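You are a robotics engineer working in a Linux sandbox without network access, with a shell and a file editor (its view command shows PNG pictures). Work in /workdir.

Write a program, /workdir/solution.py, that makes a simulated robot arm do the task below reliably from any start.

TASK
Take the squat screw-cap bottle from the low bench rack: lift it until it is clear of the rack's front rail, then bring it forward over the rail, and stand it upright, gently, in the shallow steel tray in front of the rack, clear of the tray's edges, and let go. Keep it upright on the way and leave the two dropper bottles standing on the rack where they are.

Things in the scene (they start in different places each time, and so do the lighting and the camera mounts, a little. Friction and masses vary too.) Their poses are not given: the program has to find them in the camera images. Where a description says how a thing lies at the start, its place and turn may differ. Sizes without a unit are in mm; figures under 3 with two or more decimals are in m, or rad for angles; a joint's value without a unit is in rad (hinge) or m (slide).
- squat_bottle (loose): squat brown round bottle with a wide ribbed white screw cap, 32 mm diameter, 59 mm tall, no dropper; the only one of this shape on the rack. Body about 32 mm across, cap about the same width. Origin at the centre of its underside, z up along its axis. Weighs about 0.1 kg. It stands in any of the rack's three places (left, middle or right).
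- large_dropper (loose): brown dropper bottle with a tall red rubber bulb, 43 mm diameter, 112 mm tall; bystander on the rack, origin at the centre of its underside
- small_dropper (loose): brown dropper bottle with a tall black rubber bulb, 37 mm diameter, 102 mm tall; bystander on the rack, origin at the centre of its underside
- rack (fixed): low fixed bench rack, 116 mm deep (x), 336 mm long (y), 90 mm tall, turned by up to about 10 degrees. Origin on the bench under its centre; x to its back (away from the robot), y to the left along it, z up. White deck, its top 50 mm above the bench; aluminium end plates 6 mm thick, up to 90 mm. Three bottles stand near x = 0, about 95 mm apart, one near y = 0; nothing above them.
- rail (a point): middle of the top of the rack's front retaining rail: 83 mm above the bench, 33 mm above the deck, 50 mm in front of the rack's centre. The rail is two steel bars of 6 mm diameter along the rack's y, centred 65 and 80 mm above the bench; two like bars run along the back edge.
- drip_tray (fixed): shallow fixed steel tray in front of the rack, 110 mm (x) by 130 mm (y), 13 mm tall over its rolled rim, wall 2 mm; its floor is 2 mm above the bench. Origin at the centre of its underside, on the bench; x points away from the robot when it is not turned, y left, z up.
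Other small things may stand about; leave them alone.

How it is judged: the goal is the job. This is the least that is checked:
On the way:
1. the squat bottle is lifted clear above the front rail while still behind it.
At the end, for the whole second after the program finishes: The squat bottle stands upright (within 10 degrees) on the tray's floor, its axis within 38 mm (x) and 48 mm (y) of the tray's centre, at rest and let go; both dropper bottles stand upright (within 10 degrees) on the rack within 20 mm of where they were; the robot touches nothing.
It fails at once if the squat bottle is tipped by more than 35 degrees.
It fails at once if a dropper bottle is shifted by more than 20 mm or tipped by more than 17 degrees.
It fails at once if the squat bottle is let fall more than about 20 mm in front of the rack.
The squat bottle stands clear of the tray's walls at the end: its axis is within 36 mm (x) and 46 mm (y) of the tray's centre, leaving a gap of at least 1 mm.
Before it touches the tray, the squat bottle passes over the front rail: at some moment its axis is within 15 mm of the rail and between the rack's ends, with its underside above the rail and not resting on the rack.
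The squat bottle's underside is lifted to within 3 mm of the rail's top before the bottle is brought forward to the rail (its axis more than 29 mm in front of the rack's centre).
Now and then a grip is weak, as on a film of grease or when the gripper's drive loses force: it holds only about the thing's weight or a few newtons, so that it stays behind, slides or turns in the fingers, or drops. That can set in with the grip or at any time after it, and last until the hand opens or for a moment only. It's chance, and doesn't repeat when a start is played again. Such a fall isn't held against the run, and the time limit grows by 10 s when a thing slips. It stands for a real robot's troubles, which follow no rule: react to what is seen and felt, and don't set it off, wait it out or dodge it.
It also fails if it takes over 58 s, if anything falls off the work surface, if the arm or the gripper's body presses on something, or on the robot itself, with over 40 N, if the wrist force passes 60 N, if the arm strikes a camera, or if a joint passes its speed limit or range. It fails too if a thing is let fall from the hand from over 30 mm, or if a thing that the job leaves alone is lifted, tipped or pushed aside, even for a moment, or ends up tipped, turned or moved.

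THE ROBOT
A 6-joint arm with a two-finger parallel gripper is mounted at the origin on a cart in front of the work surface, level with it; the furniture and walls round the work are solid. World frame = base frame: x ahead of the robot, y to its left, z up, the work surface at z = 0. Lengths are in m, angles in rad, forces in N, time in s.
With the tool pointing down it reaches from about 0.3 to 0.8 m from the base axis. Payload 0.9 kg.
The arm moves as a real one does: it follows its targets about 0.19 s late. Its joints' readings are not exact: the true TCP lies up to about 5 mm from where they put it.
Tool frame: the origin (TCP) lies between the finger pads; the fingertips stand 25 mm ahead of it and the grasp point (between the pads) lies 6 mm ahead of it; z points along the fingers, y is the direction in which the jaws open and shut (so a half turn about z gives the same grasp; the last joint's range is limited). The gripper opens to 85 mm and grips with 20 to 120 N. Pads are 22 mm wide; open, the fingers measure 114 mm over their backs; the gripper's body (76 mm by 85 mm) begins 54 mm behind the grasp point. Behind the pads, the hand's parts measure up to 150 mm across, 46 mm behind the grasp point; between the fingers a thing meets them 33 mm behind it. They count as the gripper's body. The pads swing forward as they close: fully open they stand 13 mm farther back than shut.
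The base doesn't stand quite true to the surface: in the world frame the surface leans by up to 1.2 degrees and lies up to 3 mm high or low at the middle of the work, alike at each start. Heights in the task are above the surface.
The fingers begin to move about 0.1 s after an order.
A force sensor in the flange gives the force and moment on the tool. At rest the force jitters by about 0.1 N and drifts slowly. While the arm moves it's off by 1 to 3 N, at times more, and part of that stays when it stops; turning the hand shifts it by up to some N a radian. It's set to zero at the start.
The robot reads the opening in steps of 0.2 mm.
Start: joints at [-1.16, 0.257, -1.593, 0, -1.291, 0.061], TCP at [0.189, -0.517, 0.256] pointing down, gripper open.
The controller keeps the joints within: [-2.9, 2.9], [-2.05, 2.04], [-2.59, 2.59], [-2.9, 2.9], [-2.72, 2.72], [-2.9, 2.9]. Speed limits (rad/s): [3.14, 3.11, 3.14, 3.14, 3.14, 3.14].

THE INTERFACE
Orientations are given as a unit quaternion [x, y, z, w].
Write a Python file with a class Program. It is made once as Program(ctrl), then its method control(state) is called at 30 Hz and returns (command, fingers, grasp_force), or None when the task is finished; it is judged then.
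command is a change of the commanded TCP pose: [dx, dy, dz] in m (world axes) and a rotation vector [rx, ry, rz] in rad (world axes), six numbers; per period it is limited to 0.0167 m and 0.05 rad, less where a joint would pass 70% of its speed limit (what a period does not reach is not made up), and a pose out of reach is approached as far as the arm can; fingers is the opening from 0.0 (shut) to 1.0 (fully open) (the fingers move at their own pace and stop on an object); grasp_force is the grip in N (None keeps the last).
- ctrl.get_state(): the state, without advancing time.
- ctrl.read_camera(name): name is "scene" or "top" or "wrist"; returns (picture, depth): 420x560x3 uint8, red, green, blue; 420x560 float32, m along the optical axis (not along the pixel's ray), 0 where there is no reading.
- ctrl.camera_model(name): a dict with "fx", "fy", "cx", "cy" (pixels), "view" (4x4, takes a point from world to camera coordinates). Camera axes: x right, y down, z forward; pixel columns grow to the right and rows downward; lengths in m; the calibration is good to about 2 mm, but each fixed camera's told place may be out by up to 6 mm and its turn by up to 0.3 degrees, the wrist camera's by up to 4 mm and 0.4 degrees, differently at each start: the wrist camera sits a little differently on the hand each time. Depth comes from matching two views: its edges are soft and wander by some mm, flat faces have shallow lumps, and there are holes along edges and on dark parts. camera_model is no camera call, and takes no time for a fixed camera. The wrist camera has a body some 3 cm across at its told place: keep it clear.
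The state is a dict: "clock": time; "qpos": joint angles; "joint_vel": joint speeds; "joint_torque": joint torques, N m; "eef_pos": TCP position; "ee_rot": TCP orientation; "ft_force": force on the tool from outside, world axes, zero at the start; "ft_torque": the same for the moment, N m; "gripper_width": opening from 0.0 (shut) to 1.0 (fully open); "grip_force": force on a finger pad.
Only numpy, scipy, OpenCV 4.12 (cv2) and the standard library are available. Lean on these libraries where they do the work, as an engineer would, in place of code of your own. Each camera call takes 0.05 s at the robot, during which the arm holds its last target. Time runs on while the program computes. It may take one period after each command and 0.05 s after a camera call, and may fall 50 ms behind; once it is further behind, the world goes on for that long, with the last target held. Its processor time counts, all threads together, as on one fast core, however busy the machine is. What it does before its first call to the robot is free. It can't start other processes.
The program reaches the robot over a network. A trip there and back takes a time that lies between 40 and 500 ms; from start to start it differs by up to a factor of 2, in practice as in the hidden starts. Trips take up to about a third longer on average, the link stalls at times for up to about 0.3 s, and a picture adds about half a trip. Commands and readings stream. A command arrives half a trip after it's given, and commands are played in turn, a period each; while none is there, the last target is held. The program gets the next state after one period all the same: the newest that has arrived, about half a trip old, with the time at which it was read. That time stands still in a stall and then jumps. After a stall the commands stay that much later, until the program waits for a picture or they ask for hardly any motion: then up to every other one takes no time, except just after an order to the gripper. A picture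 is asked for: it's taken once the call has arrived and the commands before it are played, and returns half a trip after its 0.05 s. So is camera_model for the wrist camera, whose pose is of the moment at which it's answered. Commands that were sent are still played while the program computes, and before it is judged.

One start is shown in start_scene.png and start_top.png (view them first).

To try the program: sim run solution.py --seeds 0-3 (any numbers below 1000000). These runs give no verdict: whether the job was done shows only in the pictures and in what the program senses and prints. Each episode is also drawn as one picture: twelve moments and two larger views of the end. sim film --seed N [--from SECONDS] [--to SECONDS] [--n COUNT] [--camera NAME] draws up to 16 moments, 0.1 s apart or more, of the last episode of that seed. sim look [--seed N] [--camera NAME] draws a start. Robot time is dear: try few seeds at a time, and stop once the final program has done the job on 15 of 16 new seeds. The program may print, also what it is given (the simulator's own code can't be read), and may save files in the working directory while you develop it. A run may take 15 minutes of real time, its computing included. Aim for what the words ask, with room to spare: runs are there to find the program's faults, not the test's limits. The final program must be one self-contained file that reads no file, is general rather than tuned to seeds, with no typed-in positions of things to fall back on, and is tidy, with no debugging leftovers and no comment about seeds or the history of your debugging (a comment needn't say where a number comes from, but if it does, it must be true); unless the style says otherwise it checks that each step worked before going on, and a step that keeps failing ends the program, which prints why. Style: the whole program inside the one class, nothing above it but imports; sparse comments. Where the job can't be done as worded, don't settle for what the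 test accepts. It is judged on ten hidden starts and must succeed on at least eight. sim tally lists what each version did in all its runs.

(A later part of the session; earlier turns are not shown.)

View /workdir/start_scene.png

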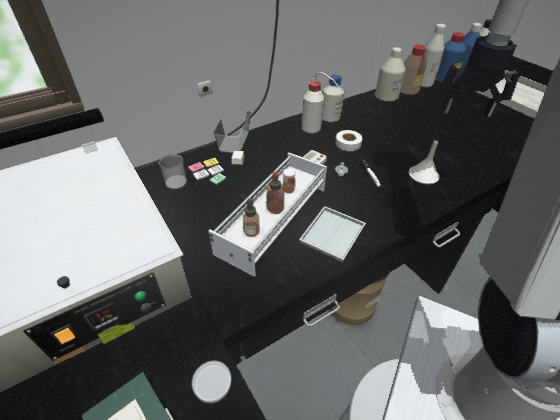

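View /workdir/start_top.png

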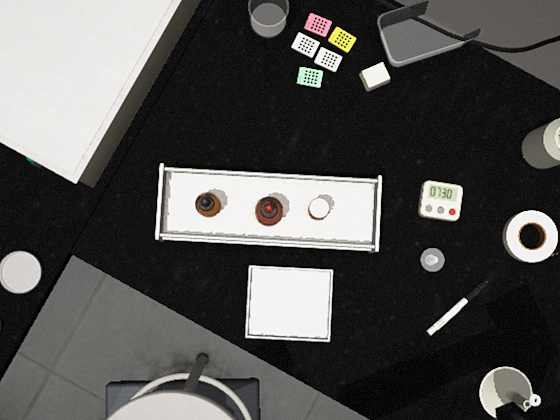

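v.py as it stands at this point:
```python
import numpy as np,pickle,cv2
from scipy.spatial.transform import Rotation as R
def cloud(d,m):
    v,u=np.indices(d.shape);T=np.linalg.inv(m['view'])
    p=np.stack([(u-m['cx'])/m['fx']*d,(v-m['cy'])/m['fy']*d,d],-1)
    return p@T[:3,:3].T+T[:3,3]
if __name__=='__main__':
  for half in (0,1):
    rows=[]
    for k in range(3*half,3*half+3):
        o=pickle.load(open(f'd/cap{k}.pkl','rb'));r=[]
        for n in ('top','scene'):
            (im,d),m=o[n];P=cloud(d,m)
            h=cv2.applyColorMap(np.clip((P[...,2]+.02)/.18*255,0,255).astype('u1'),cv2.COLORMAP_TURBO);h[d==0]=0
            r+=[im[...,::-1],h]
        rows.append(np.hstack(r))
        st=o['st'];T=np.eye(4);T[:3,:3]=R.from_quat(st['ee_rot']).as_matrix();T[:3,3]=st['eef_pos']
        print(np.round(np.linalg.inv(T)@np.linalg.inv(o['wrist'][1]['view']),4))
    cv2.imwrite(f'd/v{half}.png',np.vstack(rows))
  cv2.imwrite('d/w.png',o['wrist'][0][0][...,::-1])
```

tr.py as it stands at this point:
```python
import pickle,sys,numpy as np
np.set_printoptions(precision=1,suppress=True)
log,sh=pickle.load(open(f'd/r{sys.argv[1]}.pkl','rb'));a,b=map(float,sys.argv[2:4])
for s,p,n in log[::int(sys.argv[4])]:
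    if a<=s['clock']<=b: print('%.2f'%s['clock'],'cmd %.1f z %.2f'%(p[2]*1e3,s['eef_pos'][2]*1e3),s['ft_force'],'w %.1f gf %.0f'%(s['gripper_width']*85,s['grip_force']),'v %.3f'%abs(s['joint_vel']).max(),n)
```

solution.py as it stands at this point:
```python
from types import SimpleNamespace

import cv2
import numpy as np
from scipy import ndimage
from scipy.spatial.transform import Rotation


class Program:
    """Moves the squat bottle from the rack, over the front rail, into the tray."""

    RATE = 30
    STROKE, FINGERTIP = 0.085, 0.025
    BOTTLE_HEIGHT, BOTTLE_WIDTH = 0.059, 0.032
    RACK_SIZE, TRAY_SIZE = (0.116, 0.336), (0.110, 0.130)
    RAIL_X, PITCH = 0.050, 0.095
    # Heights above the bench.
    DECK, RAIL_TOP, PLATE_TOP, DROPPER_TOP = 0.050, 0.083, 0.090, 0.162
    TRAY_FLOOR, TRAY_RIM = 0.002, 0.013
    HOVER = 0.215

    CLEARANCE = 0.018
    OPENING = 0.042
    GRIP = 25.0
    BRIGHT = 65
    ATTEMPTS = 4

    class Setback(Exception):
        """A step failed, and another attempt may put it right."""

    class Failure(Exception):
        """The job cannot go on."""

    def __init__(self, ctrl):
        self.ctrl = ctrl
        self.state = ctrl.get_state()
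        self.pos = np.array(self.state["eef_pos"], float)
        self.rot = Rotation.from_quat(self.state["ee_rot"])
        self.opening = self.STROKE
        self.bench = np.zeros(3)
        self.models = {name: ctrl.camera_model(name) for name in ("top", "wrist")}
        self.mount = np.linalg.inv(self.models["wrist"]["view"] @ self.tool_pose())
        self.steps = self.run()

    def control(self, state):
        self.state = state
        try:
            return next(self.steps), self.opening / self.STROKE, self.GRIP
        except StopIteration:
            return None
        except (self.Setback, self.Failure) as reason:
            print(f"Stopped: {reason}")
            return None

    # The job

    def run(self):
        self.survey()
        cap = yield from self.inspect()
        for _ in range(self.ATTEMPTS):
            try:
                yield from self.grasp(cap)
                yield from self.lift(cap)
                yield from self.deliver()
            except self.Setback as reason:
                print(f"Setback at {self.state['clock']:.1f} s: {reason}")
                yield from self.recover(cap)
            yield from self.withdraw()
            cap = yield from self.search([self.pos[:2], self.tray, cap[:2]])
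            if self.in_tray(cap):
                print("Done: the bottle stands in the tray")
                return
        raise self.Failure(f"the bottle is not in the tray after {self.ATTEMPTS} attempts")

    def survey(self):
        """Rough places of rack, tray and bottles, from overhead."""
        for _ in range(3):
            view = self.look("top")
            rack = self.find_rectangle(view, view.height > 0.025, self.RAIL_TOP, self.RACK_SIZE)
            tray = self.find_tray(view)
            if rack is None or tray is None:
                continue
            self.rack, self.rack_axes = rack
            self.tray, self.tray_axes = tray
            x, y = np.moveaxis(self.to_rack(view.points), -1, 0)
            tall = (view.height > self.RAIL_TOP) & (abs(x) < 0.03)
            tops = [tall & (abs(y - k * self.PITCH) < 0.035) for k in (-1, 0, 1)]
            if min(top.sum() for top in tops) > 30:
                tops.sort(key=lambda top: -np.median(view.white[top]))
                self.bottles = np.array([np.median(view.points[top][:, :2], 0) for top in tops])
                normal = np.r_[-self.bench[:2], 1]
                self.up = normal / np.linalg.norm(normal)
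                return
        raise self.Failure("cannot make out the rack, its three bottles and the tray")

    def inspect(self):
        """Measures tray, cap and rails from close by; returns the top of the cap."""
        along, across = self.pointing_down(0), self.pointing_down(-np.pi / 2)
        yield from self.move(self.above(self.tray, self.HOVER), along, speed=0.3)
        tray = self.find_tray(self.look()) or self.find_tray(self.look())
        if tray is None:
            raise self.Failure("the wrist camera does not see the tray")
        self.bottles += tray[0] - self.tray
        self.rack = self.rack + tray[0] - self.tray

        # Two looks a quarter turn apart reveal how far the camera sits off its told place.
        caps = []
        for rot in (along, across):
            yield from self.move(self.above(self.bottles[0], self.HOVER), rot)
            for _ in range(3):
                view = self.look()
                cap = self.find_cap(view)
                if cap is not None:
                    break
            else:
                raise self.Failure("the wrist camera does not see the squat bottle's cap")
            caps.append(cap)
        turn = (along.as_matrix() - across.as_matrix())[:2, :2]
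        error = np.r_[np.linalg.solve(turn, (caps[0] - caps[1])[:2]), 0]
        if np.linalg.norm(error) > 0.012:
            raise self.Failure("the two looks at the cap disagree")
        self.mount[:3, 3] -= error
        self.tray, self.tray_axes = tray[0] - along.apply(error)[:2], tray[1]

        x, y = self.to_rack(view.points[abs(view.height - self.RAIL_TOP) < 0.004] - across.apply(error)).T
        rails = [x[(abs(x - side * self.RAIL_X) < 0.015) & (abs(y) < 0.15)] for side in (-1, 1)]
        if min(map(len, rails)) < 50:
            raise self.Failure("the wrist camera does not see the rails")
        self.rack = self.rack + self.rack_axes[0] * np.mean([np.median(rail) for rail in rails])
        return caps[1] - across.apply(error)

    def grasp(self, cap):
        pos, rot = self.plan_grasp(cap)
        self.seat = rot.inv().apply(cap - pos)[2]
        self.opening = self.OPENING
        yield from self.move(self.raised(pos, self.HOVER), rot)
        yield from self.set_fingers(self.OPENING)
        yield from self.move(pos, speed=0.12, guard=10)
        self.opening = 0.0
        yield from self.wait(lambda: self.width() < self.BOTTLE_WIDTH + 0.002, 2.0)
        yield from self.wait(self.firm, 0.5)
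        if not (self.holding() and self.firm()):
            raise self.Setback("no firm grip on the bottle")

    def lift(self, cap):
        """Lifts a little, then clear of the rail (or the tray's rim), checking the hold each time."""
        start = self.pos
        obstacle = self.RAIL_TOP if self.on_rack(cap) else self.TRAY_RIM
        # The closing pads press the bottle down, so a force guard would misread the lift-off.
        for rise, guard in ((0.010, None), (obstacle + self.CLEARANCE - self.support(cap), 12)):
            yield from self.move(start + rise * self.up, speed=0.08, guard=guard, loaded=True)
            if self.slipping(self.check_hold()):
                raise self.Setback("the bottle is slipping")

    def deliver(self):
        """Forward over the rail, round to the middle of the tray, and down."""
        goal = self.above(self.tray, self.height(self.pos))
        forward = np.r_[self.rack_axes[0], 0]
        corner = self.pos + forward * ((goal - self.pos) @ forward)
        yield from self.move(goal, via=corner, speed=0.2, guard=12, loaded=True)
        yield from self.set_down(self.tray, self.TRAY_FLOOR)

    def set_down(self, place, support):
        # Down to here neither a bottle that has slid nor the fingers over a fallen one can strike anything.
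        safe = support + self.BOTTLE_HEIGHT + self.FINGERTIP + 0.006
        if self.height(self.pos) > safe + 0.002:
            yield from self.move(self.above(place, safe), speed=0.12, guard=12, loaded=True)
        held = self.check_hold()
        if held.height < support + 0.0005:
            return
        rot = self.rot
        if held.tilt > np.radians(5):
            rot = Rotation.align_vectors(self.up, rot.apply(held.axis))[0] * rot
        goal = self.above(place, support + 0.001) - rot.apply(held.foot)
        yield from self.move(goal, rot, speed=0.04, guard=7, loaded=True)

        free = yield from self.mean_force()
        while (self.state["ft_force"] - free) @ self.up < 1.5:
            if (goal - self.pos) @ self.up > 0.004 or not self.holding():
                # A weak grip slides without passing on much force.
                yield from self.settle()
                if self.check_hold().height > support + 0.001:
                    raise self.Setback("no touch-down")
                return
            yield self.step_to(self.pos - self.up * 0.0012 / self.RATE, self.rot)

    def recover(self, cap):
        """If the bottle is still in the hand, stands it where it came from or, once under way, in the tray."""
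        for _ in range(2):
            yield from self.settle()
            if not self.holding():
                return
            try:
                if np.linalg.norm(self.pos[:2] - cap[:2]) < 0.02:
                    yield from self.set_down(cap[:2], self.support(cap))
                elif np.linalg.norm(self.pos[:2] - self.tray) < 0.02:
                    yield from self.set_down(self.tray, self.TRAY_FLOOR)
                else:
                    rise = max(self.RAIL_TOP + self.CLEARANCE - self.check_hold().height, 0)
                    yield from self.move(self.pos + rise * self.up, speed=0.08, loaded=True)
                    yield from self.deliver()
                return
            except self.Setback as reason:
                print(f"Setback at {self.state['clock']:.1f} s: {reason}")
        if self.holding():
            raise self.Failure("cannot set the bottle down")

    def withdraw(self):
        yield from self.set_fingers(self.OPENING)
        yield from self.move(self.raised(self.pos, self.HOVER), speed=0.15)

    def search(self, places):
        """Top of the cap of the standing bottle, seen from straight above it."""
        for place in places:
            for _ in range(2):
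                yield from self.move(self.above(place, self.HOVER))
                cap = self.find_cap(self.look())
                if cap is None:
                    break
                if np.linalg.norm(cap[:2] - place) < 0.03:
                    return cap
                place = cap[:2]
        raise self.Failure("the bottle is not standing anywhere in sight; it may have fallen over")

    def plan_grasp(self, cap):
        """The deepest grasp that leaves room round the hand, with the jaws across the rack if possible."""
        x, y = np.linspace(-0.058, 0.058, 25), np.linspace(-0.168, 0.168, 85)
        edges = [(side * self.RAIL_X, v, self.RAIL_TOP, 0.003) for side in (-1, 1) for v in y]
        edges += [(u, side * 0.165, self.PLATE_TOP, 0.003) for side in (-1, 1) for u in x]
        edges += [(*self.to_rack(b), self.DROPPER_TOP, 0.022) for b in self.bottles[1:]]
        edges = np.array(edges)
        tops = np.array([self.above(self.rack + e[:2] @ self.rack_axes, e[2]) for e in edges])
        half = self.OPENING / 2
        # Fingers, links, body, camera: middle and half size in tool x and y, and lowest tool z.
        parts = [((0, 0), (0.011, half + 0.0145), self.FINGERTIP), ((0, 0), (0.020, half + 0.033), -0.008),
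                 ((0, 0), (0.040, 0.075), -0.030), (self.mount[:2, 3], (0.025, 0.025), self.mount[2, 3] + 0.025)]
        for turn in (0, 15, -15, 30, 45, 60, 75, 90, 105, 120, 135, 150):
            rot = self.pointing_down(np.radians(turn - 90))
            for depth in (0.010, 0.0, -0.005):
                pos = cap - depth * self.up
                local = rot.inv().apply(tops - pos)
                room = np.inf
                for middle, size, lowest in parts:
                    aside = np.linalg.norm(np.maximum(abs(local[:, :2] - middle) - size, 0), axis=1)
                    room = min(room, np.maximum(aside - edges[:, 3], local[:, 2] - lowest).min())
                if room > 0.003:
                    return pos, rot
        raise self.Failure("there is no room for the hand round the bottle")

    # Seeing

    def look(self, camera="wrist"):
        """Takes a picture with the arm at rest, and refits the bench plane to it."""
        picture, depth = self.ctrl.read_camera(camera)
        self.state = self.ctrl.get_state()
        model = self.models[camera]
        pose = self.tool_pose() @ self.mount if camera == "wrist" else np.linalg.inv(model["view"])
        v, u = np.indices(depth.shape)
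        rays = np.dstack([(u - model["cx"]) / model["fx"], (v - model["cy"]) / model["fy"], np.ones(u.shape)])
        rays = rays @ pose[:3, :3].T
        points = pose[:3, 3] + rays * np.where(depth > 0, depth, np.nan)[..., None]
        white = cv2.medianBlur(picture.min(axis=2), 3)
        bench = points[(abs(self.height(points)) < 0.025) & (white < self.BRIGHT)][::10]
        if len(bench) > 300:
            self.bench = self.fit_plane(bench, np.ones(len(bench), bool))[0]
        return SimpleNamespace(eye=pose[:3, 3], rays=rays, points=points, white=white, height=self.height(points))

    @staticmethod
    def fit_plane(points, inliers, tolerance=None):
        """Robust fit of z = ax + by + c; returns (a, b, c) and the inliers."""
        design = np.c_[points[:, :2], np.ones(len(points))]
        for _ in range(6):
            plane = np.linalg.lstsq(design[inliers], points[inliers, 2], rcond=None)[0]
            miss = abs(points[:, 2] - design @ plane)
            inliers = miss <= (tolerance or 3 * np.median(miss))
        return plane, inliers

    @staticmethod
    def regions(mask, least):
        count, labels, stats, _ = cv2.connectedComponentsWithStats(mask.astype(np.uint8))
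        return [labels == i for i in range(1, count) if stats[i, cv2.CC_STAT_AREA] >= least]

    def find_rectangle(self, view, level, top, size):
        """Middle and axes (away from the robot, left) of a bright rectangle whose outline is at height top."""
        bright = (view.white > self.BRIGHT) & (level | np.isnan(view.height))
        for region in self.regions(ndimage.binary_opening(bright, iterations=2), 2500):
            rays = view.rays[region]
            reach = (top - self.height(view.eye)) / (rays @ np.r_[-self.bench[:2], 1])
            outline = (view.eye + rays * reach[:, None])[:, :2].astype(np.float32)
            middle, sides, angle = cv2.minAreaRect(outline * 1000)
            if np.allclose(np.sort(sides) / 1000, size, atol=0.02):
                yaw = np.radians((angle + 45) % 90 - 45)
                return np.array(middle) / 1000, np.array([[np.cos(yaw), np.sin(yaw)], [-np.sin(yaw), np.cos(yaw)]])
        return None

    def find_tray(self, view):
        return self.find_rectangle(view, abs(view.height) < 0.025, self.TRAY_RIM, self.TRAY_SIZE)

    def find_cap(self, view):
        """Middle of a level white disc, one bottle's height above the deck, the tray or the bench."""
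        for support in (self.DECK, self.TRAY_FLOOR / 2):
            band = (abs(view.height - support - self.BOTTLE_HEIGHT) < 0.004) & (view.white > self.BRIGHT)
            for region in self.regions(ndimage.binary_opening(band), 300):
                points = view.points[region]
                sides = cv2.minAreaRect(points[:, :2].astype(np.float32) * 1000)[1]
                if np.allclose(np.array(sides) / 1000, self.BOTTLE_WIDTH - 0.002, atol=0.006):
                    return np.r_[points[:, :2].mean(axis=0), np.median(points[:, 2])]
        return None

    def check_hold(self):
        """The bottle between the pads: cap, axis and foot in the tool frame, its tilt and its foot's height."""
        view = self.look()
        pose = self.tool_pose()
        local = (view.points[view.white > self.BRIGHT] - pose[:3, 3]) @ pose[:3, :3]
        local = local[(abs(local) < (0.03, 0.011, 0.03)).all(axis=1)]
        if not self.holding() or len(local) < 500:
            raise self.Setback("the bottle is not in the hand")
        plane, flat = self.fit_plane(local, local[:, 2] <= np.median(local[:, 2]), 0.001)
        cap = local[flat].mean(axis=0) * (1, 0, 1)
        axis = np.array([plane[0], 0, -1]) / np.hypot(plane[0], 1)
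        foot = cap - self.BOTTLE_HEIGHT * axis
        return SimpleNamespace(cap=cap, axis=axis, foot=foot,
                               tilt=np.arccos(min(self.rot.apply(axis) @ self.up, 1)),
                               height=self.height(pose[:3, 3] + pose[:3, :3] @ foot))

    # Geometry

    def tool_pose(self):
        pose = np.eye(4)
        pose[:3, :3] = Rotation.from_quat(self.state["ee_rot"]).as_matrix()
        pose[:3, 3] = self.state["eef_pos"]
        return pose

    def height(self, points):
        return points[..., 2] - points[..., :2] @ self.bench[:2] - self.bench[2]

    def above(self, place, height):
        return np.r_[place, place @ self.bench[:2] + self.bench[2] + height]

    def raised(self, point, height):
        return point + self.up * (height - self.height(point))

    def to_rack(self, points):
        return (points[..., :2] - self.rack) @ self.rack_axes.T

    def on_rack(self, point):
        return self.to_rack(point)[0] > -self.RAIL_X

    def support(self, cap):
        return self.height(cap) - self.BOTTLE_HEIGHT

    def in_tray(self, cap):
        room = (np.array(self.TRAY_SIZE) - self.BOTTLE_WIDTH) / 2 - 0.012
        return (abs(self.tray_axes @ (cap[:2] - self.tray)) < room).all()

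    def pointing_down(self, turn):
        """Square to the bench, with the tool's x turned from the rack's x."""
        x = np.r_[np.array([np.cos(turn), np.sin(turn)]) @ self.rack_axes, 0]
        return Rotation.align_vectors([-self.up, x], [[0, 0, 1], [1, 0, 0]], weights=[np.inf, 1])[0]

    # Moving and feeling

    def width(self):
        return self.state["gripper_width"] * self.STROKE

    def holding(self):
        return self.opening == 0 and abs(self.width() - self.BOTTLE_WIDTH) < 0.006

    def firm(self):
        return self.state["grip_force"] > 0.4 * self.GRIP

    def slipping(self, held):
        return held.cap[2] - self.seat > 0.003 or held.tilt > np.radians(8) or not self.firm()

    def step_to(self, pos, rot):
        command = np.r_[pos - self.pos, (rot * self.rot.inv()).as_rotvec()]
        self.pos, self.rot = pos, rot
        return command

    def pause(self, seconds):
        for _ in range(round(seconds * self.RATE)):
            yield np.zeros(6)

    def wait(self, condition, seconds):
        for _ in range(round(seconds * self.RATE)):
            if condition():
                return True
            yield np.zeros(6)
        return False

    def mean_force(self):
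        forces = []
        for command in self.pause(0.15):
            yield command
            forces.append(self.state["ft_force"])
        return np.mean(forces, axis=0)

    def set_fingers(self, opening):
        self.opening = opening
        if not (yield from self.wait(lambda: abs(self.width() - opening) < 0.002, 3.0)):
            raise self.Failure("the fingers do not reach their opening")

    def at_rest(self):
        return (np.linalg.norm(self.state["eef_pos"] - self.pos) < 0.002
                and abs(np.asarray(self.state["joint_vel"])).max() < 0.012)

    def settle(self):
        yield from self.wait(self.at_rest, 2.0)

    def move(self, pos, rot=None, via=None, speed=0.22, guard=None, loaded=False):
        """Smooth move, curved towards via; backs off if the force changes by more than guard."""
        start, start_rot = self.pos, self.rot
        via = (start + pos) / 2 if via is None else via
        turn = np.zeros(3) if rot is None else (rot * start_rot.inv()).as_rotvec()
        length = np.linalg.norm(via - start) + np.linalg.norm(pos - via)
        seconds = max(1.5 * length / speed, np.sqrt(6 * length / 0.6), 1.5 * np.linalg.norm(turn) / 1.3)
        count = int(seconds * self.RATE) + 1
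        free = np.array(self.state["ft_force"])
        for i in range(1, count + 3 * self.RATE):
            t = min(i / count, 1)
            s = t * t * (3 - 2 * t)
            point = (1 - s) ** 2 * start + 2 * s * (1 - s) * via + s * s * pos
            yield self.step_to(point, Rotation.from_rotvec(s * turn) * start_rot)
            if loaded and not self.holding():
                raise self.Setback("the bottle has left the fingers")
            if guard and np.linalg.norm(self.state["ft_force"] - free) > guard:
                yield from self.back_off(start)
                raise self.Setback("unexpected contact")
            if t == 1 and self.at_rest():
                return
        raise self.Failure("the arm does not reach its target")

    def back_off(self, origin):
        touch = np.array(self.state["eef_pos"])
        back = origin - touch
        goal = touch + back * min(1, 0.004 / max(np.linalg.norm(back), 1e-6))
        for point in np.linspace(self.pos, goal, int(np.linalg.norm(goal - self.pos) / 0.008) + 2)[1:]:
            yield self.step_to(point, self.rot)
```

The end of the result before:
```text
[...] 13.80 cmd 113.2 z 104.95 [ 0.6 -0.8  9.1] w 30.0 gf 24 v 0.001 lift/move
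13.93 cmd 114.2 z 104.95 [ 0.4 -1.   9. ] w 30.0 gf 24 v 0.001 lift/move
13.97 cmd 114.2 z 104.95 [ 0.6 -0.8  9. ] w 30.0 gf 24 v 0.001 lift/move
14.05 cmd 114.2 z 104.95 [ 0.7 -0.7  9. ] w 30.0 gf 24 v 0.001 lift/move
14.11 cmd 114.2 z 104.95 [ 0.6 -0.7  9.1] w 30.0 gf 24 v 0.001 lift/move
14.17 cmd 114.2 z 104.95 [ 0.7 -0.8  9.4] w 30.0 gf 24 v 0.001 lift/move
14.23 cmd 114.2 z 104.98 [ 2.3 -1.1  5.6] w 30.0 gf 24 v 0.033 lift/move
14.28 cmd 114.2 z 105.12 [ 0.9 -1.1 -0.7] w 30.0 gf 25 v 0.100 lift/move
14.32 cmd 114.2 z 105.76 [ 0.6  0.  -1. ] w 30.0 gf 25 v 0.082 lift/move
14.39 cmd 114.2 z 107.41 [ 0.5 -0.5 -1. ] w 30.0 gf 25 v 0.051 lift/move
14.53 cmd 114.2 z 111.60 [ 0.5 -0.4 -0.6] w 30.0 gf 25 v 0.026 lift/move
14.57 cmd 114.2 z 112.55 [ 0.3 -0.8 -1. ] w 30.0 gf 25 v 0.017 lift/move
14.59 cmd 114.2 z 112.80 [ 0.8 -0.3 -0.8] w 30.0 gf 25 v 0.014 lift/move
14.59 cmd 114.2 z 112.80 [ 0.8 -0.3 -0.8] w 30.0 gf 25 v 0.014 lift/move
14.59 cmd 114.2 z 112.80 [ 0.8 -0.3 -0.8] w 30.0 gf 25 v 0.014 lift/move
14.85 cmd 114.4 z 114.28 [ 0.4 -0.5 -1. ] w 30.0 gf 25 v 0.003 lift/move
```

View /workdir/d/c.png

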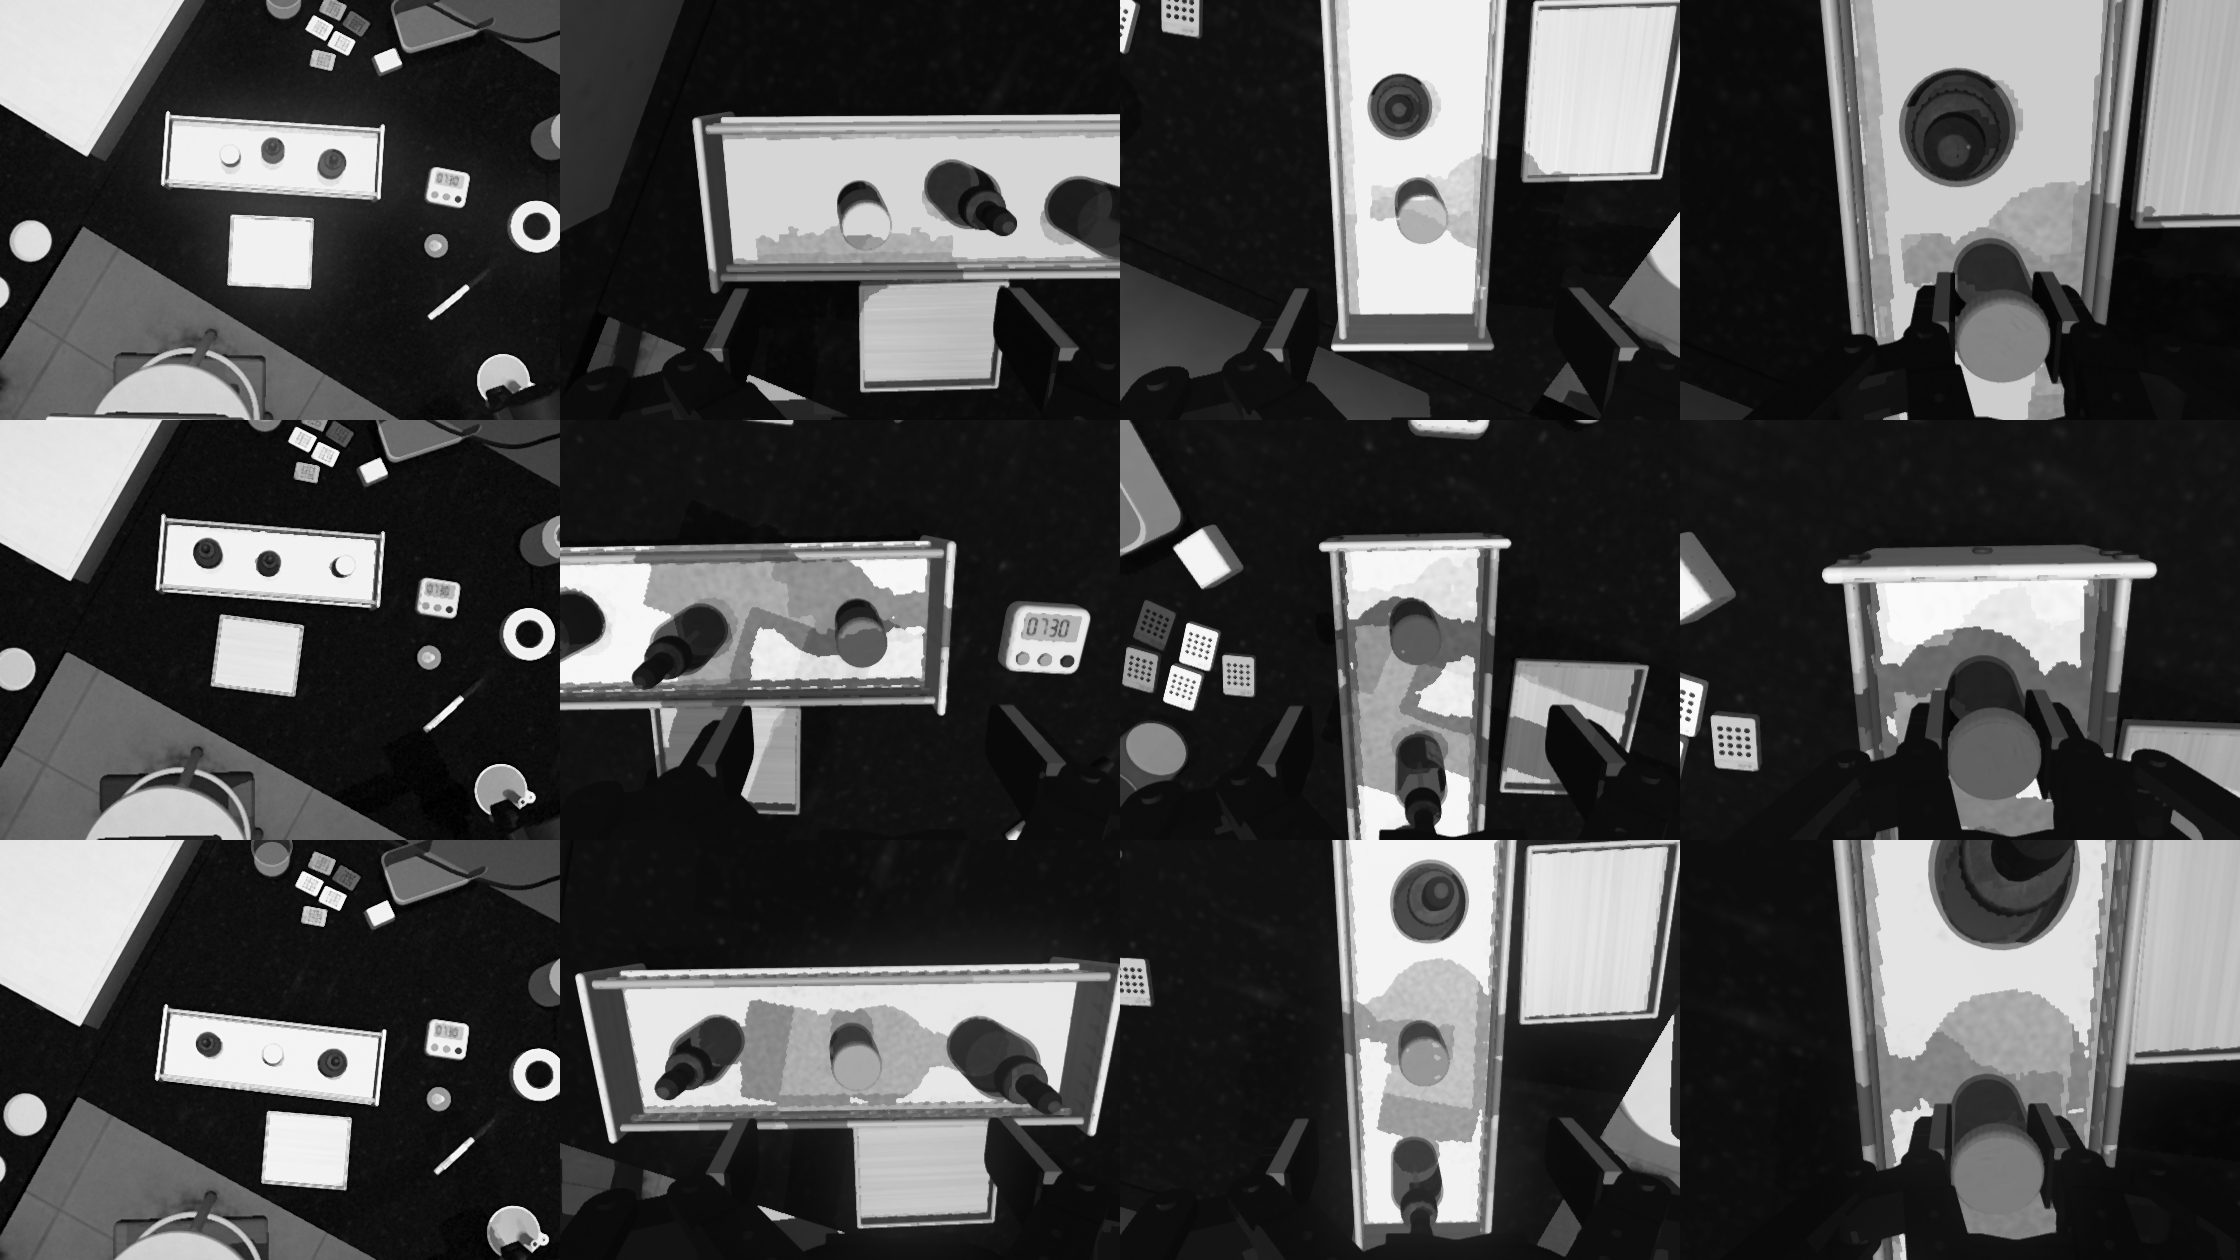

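```bash
cd /workdir; python3 - <<'E'
import numpy as np,pickle,cv2,glob
from v import cloud
from scipy import ndimage as ni
for k in (0,2):
  log,sh=pickle.load(open(f'd/ex{k}.pkl','rb'))
  for i in (1,2):
    (im,d),m,st=sh[i];P=cloud(d,m)
    L,n=ni.label(ni.binary_closing((d>0)&(P[...,2]>.14)&(P[...,2]<.17)&(d>.15),iterations=2))
    for j in range(1,n+1):
        q=(L==j)&(d>.15)&(P[...,2]>.14)
        if not 200<q.sum()<3000: continue
        top=np.percentile(P[q][:,2],98);c=P[q&(P[...,2]>top-.004)][:,:2].mean(0);r=np.linalg.norm(P[...,:2]-c,axis=-1)
        print(k,i,'top %.0f'%(top*1e3-54),[(z,int(1e3*np.percentile(r[s],90))) for z in range(40,115,8) if (s:=(d>0)&(r<.03)&(abs(P[...,2]-.054-z/1e3)<.003)).sum()>10])
for f in sorted(glob.glob('d/r*.pkl')):
    log,sh=pickle.load(open(f,'rb'))
    o=[]
    for t,w,h in sh[1:]:
        b=(abs(h)<.001)&(w<65); o.append(int(np.percentile(w[b],99.5)))
    print(f,'bench99.5',o,'cap held',[int(np.median(s[1][320:350,305:335])) for s in sh[4:7]])
E
```

```text
0 1 top 101 [(40, 19), (48, 18), (56, 14), (64, 12), (72, 10), (80, 10), (88, 10), (96, 5), (104, 2)]
0 2 top 101 [(40, 19), (48, 18), (56, 15), (64, 13), (72, 11), (80, 8), (88, 6), (96, 5), (104, 2)]
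0 2 top 113 [(40, 27), (48, 27), (56, 27), (64, 27), (72, 27), (80, 25), (88, 20), (96, 17), (104, 13), (112, 19)]
2 1 top 102 [(40, 19), (48, 18), (56, 15), (64, 12), (72, 10), (80, 8), (88, 8), (96, 5), (104, 3)]
2 1 top 109 [(40, 23), (48, 23), (56, 20), (64, 15), (72, 13), (80, 11), (88, 7), (96, 6), (104, 5), (112, 2)]
2 2 top 109 [(40, 22), (48, 22), (56, 20), (64, 15), (72, 13), (80, 11), (88, 9), (96, 7), (104, 5), (112, 2)]
2 2 top 102 [(40, 18), (48, 17), (56, 14), (64, 14), (72, 10), (80, 6), (88, 9), (96, 6), (104, 3)]
d/r0643.pkl bench99.5 [23, 24, 26, 28, 29, 29, 23] cap held [97, 92, 90]
d/r0856.pkl bench99.5 [27, 28, 26, 26, 27, 29, 28] cap held [101, 104, 114]
d/r1291.pkl bench99.5 [37, 31, 44, 26, 34, 33, 29] cap held [124, 147, 146]
d/r3739.pkl bench99.5 [20, 23, 20, 21, 20, 22, 22] cap held [235, 231, 238]
d/r6098.pkl bench99.5 [44, 46, 54, 41, 51, 39, 37] cap held [96, 115, 124]
d/r6269.pkl bench99.5 [27, 27, 28, 24, 28, 29, 27] cap held [122, 134, 135]
d/r8325.pkl bench99.5 [24, 18, 25, 17, 22, 25, 25] cap held [132, 158, 175]
d/r8533.pkl bench99.5 [25, 25, 26, 20, 25, 26, 26] cap held [118, 131, 131]
```

```bash
cd /workdir; cat > ed.py <<'E'
s=open('solution.py').read()
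def rep(a,b):
    global s
    assert s.count(a)==1,(a,s.count(a)); s=s.replace(a,b)
def cut(a,b,new):
    global s
    i=s.index(a); j=s.index(b,i); s=s[:i]+new+s[j:]
rep("from scipy.spatial.transform","from scipy.cluster.vq import kmeans2\nfrom scipy.spatial.transform")
rep("    DECK, RAIL_TOP, PLATE_TOP, DROPPER_TOP = 0.050, 0.083, 0.090, 0.162\n","    DECK, RAIL_TOP, PLATE_TOP = 0.050, 0.083, 0.090\n")
rep("    HOVER = 0.215\n","    HOVER = 0.215\n    DROPPER = ((0.115, 0.022), (0.138, 0.015), (0.162, 0.009))  # top and radius of body, collar, bulb\n")
rep("    BRIGHT = 65\n","    BRIGHT, BLACK = 60, 35\n")
cut("            tall = (view.height > self.RAIL_TOP)","                normal = np.r_",'''            tall = (view.height > self.RAIL_TOP) & (abs(x) < 0.035) & (abs(y) < 0.15)
            if tall.sum() < 200:
                continue
            points, white = view.points[tall][:, :2], view.white[tall]
            places = self.rack + np.outer((-1, 0, 1), self.PITCH * self.rack_axes[1])
            places, label = kmeans2(points, places, minit="matrix")
            if np.bincount(label, minlength=3).min() > 30:
                # The squat bottle, with its white top, comes first.
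                self.bottles = places[np.argsort([-np.median(white[label == k]) for k in range(3)])]
''')
cut("        tray = self.find_tray(self.look()) or","        # Two looks",'''        tray = self.find_tray(self.look())

''')
rep('''        self.tray, self.tray_axes = tray[0] - along.apply(error)[:2], tray[1]
''','''        cap = caps[1] - across.apply(error)
        shift = cap[:2] - self.bottles[0]
        self.bottles, self.rack, self.tray = self.bottles + shift, self.rack + shift, self.tray + shift
        if tray is not None:
            self.tray, self.tray_axes = tray[0] - along.apply(error)[:2], tray[1]
''')
rep("        return caps[1] - across.apply(error)\n","        return cap\n")
rep("edges += [(*self.to_rack(b), self.DROPPER_TOP, 0.022) for b in self.bottles[1:]]","edges += [(*self.to_rack(bottle), *part) for bottle in self.bottles[1:] for part in self.DROPPER]")
cut("        # Fingers, links, body","        for turn in (0, 15",'''        # Fingers, links, knuckles, body, camera: middle and half size in tool x and y, and reach in tool z.
        parts = [((0, 0), (0.011, half + 0.0145), self.FINGERTIP),
                 ((0, 0), (0.020, half + 0.033), -0.008),
                 ((0, 0), (0.020, 0.075), -0.025),
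                 ((0, 0), (0.040, 0.045), -0.045),
                 (self.mount[:2, 3], (0.025, 0.025), self.mount[2, 3] + 0.025)]
''')
rep("self.BOTTLE_HEIGHT) < 0.004) & (view.white > self.BRIGHT)","self.BOTTLE_HEIGHT) < 0.004) & (view.white > self.BLACK)")
cut("                if np.allclose(np.array(sides) / 1000, self.BOTTLE_WIDTH","        return None\n\n    def check_hold",'''                middle = points[:, :2].mean(axis=0)
                solid = (np.linalg.norm(points[:, :2] - middle, axis=1) < 0.008).mean() > 0.15
                if solid and np.allclose(np.array(sides) / 1000, self.BOTTLE_WIDTH - 0.002, atol=0.006):
                    return np.r_[middle, np.median(points[:, 2])]
''')
rep("view.points[view.white > self.BRIGHT] - pose","view.points[view.white > self.BLACK] - pose")
rep("local = local[(abs(local) < (0.03, 0.011, 0.03)).all(axis=1)]","local = local[(abs(local - (0, 0, 0.005)) < (0.03, 0.011, 0.025)).all(axis=1)]")
rep("goal = self.above(place, support + 0.001)","goal = self.above(place, support + 0.0005)")
open('solution.py','w').write(s)
E
python3 ed.py; cat solution.py hook.py > dev.py
cat > inj.py <<'E'

_B2 = Program
class Program(_B2):
    """test only: opens the fingers a little for a moment to imitate a weak grip"""
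    def control(s, st):
        r=super().control(st)
        if r is None: return r
        n=s.log[-1][2]; k=s.__dict__.setdefault('k',0)
        if k==0 and s.opening==0 and ('lift' in n or 'deliver' in n):
            x=s.to_rack(s.pos)[0]; h=s.height(s.pos)
            if eval(COND): s.k=1; print('  inject at %.1f'%st['clock'])
        if 0<s.k<=DUR:
            s.k+=1; return r[0],0.0335/0.085,r[2]
        return r
E
mk(){ (cat dev.py inj.py; echo "COND='$2'; DUR=$3") > $1; }
mk i1.py 'h>0.145' 8; mk i2.py 'x<-0.078' 8; mk i3.py 'x<-0.13 and h<0.12' 8; mk i4.py 'h>0.102' 6
sim run i1.py --seeds 10; sim run i2.py --seeds 11; sim run i3.py --seeds 12; sim run i4.py --seeds 13
```

```text
seed 10: ran (50.59 s, 0.07 s of it while the program computed)
  peaks (forces smoothed over 0.04 s; joint_speed as a share of its limit): {'wrist_N': 7.76, 'joint_speed': 0.39}
  printed:
      10.2 plan: in rack [ 1.5 61.6] tray [-150.   -1.] depth 10 x [-0. -1.] mount [76.1 -9.8]
      15.4 held (array([-0. , -0. , -0.3]), 'tilt 0.4', 'foot h 50.0') w 30.8 gf 6
    Setback at 15.4 s: the bottle is slipping
      15.9 held (array([ 0.1, -0. , -0.1]), 'tilt 0.3', 'foot h 50.0') w 30.8 gf 6
      20.7 cap ('tray', array([156.7,  49.9]), 'h 108.8')
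      20.7 plan: in rack [ 2.9 59.7] tray [-150.   -1.] depth 10 x [-0. -1.] mount [76.1 -9.8]
      25.2 held (array([-0.4, -0. , -9.7]), 'tilt 0.4', 'foot h 59.4') w 30.4 gf 25
      inject at 25.8
    Setback at 27.4 s: the bottle is not in the hand
      30.4 cap ('tray', array([155.9,  47.4]), 'h 108.8')
      30.4 plan: in rack [ 2.3 57.1] tray [-150.   -1.] depth 10 x [-0. -1.] mount [76.1 -9.8]
      35.4 held (array([-0.1, -0. , -9.6]), 'tilt 0.4', 'foot h 59.4') w 30.6 gf 25
      37.4 held (array([-0.1, -0. , -9.6]), 'tilt 0.3', 'foot h 101.0') w 30.6 gf 25
      41.8 held (array([-0. , -0. , -9.6]), 'tilt 0.2', 'foot h 43.3') w 30.6 gf 25
      49.1 cap ('tray', array([ 0.4, -1.1]), 'h 60.5')
    Done: the bottle stands in the tray
    d/r2389.pkl set-down Fz 9.0 grip min/max [ 0.  26.3]
seed 10 drawn, picture: /workdir/pics/film_22_10.png
1 run
seed 11: ran (30.31 s)
  peaks (forces smoothed over 0.04 s; joint_speed as a share of its limit): {'wrist_N': 8.05, 'joint_speed': 0.39}
  printed:
      10.6 plan: in rack [   1.7 -113.9] tray [-142.  -35.] depth 10 x [-0. -1.] mount [ 76.7 -14.4]
      16.3 held (array([ 0.2, -0. , -9.1]), 'tilt 1.3', 'foot h 58.9') w 30.4 gf 25
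      18.5 held (array([ 0. , -0. , -9.1]), 'tilt 1.3', 'foot h 100.6') w 30.4 gf 25
      inject at 19.3
    Setback at 20.2 s: the bottle has left the fingers
      24.2 cap None
      26.0 cap None
      28.8 cap None
    Stopped: the bottle is not standing anywhere in sight; it may have fallen over
    d/r1193.pkl set-down Fz 0.4 grip min/max [ 0.  24.8]
seed 11 drawn, picture: /workdir/pics/film_23_11.png
1 run
seed 12: ran (40.74 s, 0.1 s of it while the program computed)
  peaks (forces smoothed over 0.04 s; joint_speed as a share of its limit): {'wrist_N': 7.54, 'joint_speed': 0.39}
  printed:
      10.9 plan: in rack [ -1.9 -29.5] tray [-140.  -67.] depth 10 x [ 0. -1.] mount [ 72.2 -11.8]
      16.4 held (array([ 0.2, -0. ,  0.8]), 'tilt 0.6', 'foot h 49.0') w 29.7 gf 4
    Setback at 16.4 s: the bottle is slipping
      17.1 held (array([0.2, 0. , 0.9]), 'tilt 0.4', 'foot h 49.0') w 29.7 gf 4
      20.4 cap ('tray', array([139.4,  32.7]), 'h 107.9')
      20.4 plan: in rack [ -1.9 -29.3] tray [-140.  -67.] depth 10 x [ 0. -1.] mount [ 72.2 -11.8]
      25.2 held (array([ 0.3, -0. , -8.8]), 'tilt 0.1', 'foot h 58.6') w 29.3 gf 25
      27.4 held (array([ 0.4, -0. , -8.8]), 'tilt 0.1', 'foot h 100.5') w 29.3 gf 25
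      inject at 29.9
    Setback at 30.9 s: the bottle has left the fingers
      34.9 cap None
      36.3 cap None
      39.2 cap None
    Stopped: the bottle is not standing anywhere in sight; it may have fallen over
    d/r9536.pkl set-down Fz 1.2 grip min/max [ 0.  28.1]
seed 12 drawn, picture: /workdir/pics/film_24_12.png
1 run
seed 13: ran (3.29 s)
  peaks (forces smoothed over 0.04 s; joint_speed as a share of its limit): {'wrist_N': 0.03, 'joint_speed': 0.0}
  printed:
    Stopped: cannot make out the rack, its three bottles and the tray
    d/r8971.pkl  grip min/max None
1 run
```

```bash
cd /workdir; python3 - <<'E'
import pickle,cv2,numpy as np
def H(s): 
    h=cv2.applyColorMap(np.clip(np.nan_to_num((s[2].astype('f4')+.02)/.18*255),0,255).astype('u1'),cv2.COLORMAP_TURBO);h[np.isnan(s[2])]=0
    return np.hstack([cv2.cvtColor(s[1],cv2.COLOR_GRAY2BGR),h])
L=lambda n:pickle.load(open(f'/workdir/d/r{n}.pkl','rb'))[1]
cv2.imwrite('/workdir/d/c.png',np.vstack([H(L('8971')[0]),H(L('1193')[-3]),H(L('9536')[-3])]))
E
sim film --seed 12 --from 30.0 --to 31.5 --n 12 --camera wrist
```

View /workdir/d/c.png

```text
picture: /workdir/pics/part_0_12.png
```

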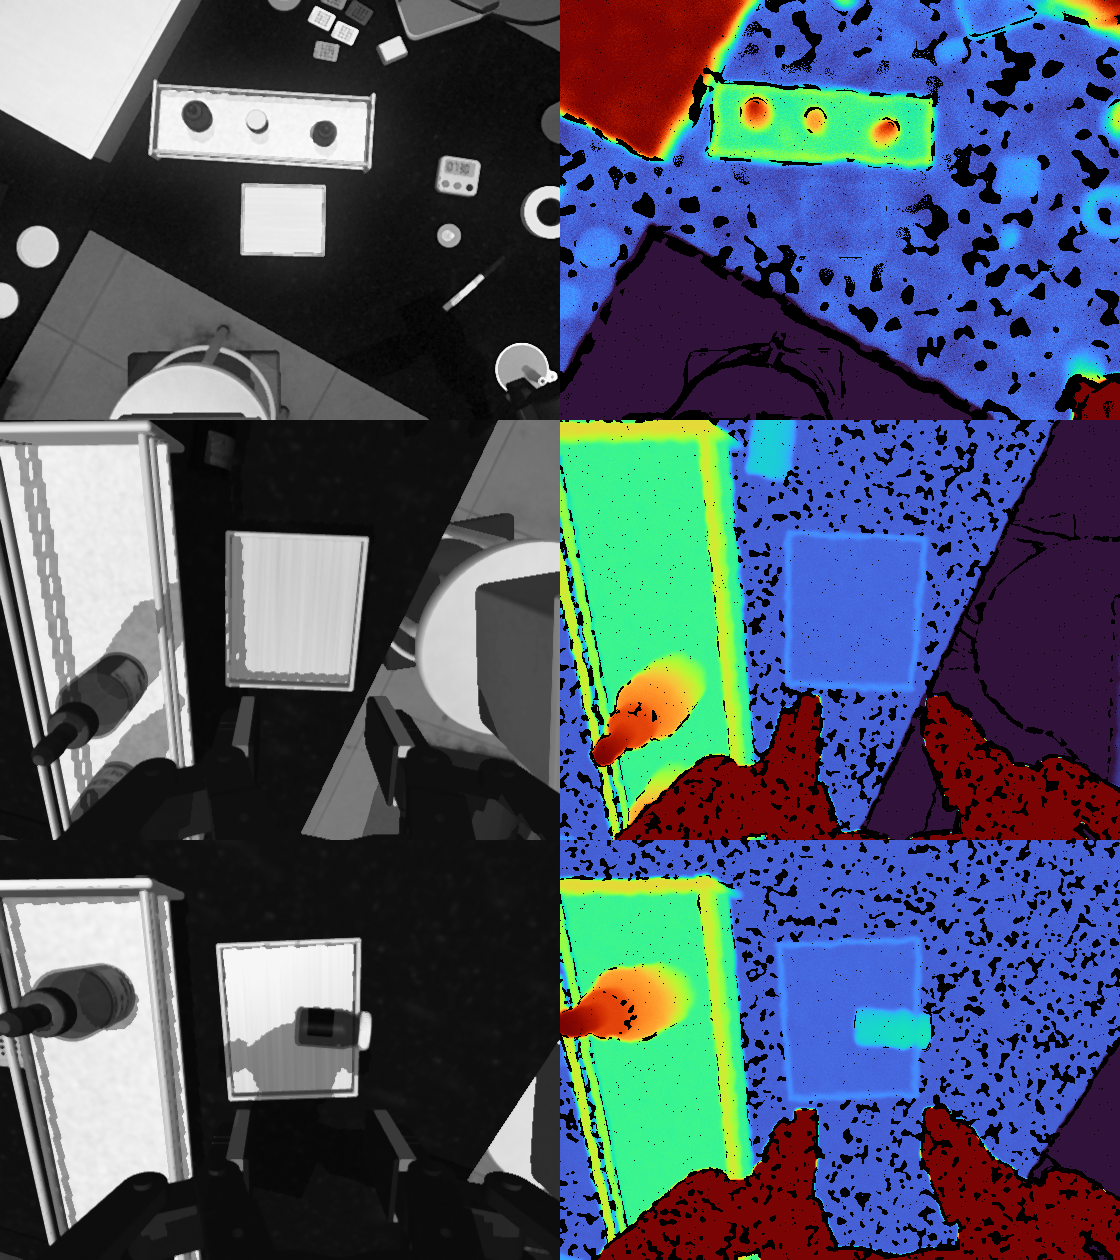

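```bash
cd /workdir; python3 tr.py 2389 13.3 17 3; echo; python3 tr.py 9536 14.2 18 3
```

```text
13.31 cmd 99.7 z 100.65 [0.4 0.6 0.6] w 41.9 gf 0 v 0.002 grasp/wait
13.42 cmd 99.7 z 100.48 [0.2 0.5 0.4] w 41.9 gf 0 v 0.002 grasp/wait
13.53 cmd 99.7 z 100.40 [0.1 0.8 0.4] w 41.9 gf 0 v 0.001 grasp/wait
13.61 cmd 99.7 z 100.35 [0.2 0.6 0.4] w 41.9 gf 0 v 0.001 grasp/wait
13.69 cmd 99.7 z 100.31 [0.1 0.6 0.5] w 34.9 gf 0 v 0.001 grasp/wait
13.82 cmd 101.9 z 100.44 [0.1 0.5 8.1] w 30.4 gf 26 v 0.001 lift/move
13.93 cmd 106.2 z 100.29 [0.1 0.3 0.8] w 30.4 gf 25 v 0.004 lift/move
13.97 cmd 109.4 z 100.28 [ 0.4  0.6 -0.1] w 30.6 gf 21 v 0.002 lift/move
14.12 cmd 109.7 z 100.28 [0.5 0.3 0. ] w 31.0 gf 6 v 0.001 lift/move
14.22 cmd 109.7 z 100.28 [0.3 0.4 0. ] w 31.0 gf 6 v 0.001 lift/move
14.31 cmd 109.7 z 100.27 [0.3 0.4 0.4] w 31.0 gf 6 v 0.001 lift/move
14.42 cmd 109.7 z 100.27 [ 0.1  0.2 -0.1] w 31.0 gf 6 v 0.072 lift/move
14.51 cmd 109.7 z 101.48 [ 0.3  0.6 -0.8] w 31.0 gf 6 v 0.064 lift/move
14.62 cmd 109.7 z 105.26 [ 0.2  0.5 -1.5] w 31.0 gf 5 v 0.041 lift/move
14.70 cmd 109.7 z 107.63 [-0.3  0.7 -0.9] w 31.0 gf 4 v 0.023 lift/move
15.92 cmd 109.8 z 110.27 [-0.1  0.6 -1. ] w 30.8 gf 6 v 0.001 recover/set_down/move
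15.97 cmd 110.0 z 110.25 [-0.2  0.7 -1.2] w 30.8 gf 6 v 0.001 recover/set_down/mean_force
16.12 cmd 110.0 z 110.27 [-0.2  0.6 -1.3] w 30.8 gf 6 v 0.002 recover/set_down/mean_force
16.22 cmd 109.8 z 110.26 [ 0.2  0.4 -1.3] w 30.8 gf 6 v 0.001 recover/set_down
16.30 cmd 109.7 z 110.26 [ 0.2  0.7 -1.3] w 30.8 gf 6 v 0.001 recover/set_down
16.38 cmd 109.6 z 110.26 [-0.1  0.5 -1.2] w 30.8 gf 6 v 0.001 recover/set_down
16.52 cmd 109.5 z 110.59 [-0.2  0.6 -1.1] w 30.8 gf 6 v 0.009 recover/set_down
16.62 cmd 109.4 z 110.72 [-0.   1.1 -1.2] w 30.8 gf 6 v 0.007 recover/set_down
16.73 cmd 109.2 z 110.75 [ 0.3  1.1 -0.9] w 30.8 gf 6 v 0.007 recover/set_down
16.82 cmd 109.1 z 110.75 [ 0.1  1.  -1. ] w 30.8 gf 6 v 0.006 recover/set_down
16.91 cmd 109.0 z 110.75 [ 0.2  0.6 -0.5] w 30.8 gf 6 v 0.004 recover/set_down

14.26 cmd 104.7 z 105.45 [-0.3  0.7  0.7] w 41.9 gf 0 v 0.002 grasp/wait
14.38 cmd 104.7 z 105.32 [-0.2  0.9  0.9] w 41.9 gf 0 v 0.002 grasp/wait
14.47 cmd 104.7 z 105.28 [-0.3  0.7  1.1] w 41.9 gf 0 v 0.001 grasp/wait
14.57 cmd 104.7 z 105.24 [-0.2  0.6  1. ] w 41.9 gf 0 v 0.001 grasp/wait
14.68 cmd 104.9 z 105.41 [-0.3  0.4  5.8] w 29.5 gf 25 v 0.009 lift/move
14.78 cmd 108.2 z 105.40 [-0.5  0.5  8.2] w 29.5 gf 25 v 0.001 lift/move
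14.87 cmd 112.5 z 105.24 [-1.3  0.5  3.4] w 29.3 gf 28 v 0.009 lift/move
14.97 cmd 114.7 z 105.23 [-0.8  0.3  0.5] w 30.2 gf 5 v 0.001 lift/move
15.07 cmd 114.7 z 105.22 [-0.6  0.6  0.5] w 30.2 gf 4 v 0.001 lift/move
15.18 cmd 114.7 z 105.23 [-0.4  0.7  0.9] w 30.2 gf 4 v 0.000 lift/move
15.28 cmd 114.7 z 105.21 [-0.5  0.7  0.8] w 30.2 gf 4 v 0.001 lift/move
15.38 cmd 114.7 z 105.23 [0.3 0.4 0.3] w 30.2 gf 4 v 0.058 lift/move
15.48 cmd 114.7 z 106.16 [ 0.1  1.  -0.4] w 30.2 gf 3 v 0.061 lift/move
15.58 cmd 114.7 z 109.74 [-0.4  0.8 -0.2] w 30.2 gf 2 v 0.038 lift/move
15.68 cmd 114.7 z 112.61 [-0.6  0.6 -0.1] w 29.7 gf 4 v 0.019 lift/move
17.18 cmd 114.7 z 115.20 [-0.9  0.5 -0.4] w 29.7 gf 4 v 0.001 withdraw/set_fingers/wait
17.28 cmd 114.7 z 115.20 [-1.1  0.5 -0.3] w 29.7 gf 4 v 0.000 withdraw/set_fingers/wait
17.38 cmd 114.7 z 115.20 [-1.1  0.9 -0.3] w 29.7 gf 4 v 0.001 withdraw/set_fingers/wait
17.48 cmd 114.7 z 115.20 [-1.3  0.5 -0.6] w 29.7 gf 4 v 0.001 withdraw/set_fingers/wait
17.58 cmd 114.7 z 115.20 [-0.8  0.7 -0.4] w 29.7 gf 4 v 0.000 withdraw/set_fingers/wait
17.68 cmd 114.7 z 115.20 [-0.5  0.6 -0.2] w 31.0 gf 0 v 0.001 withdraw/set_fingers/wait
17.76 cmd 115.8 z 115.21 [-1.   0.6 -0. ] w 41.5 gf 0 v 0.001 withdraw/move
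17.86 cmd 121.6 z 115.20 [-0.5  0.6 -0.3] w 41.9 gf 0 v 0.000 withdraw/move
17.93 cmd 131.3 z 115.21 [-0.4  0.6 -0.1] w 41.9 gf 0 v 0.001 withdraw/move
```

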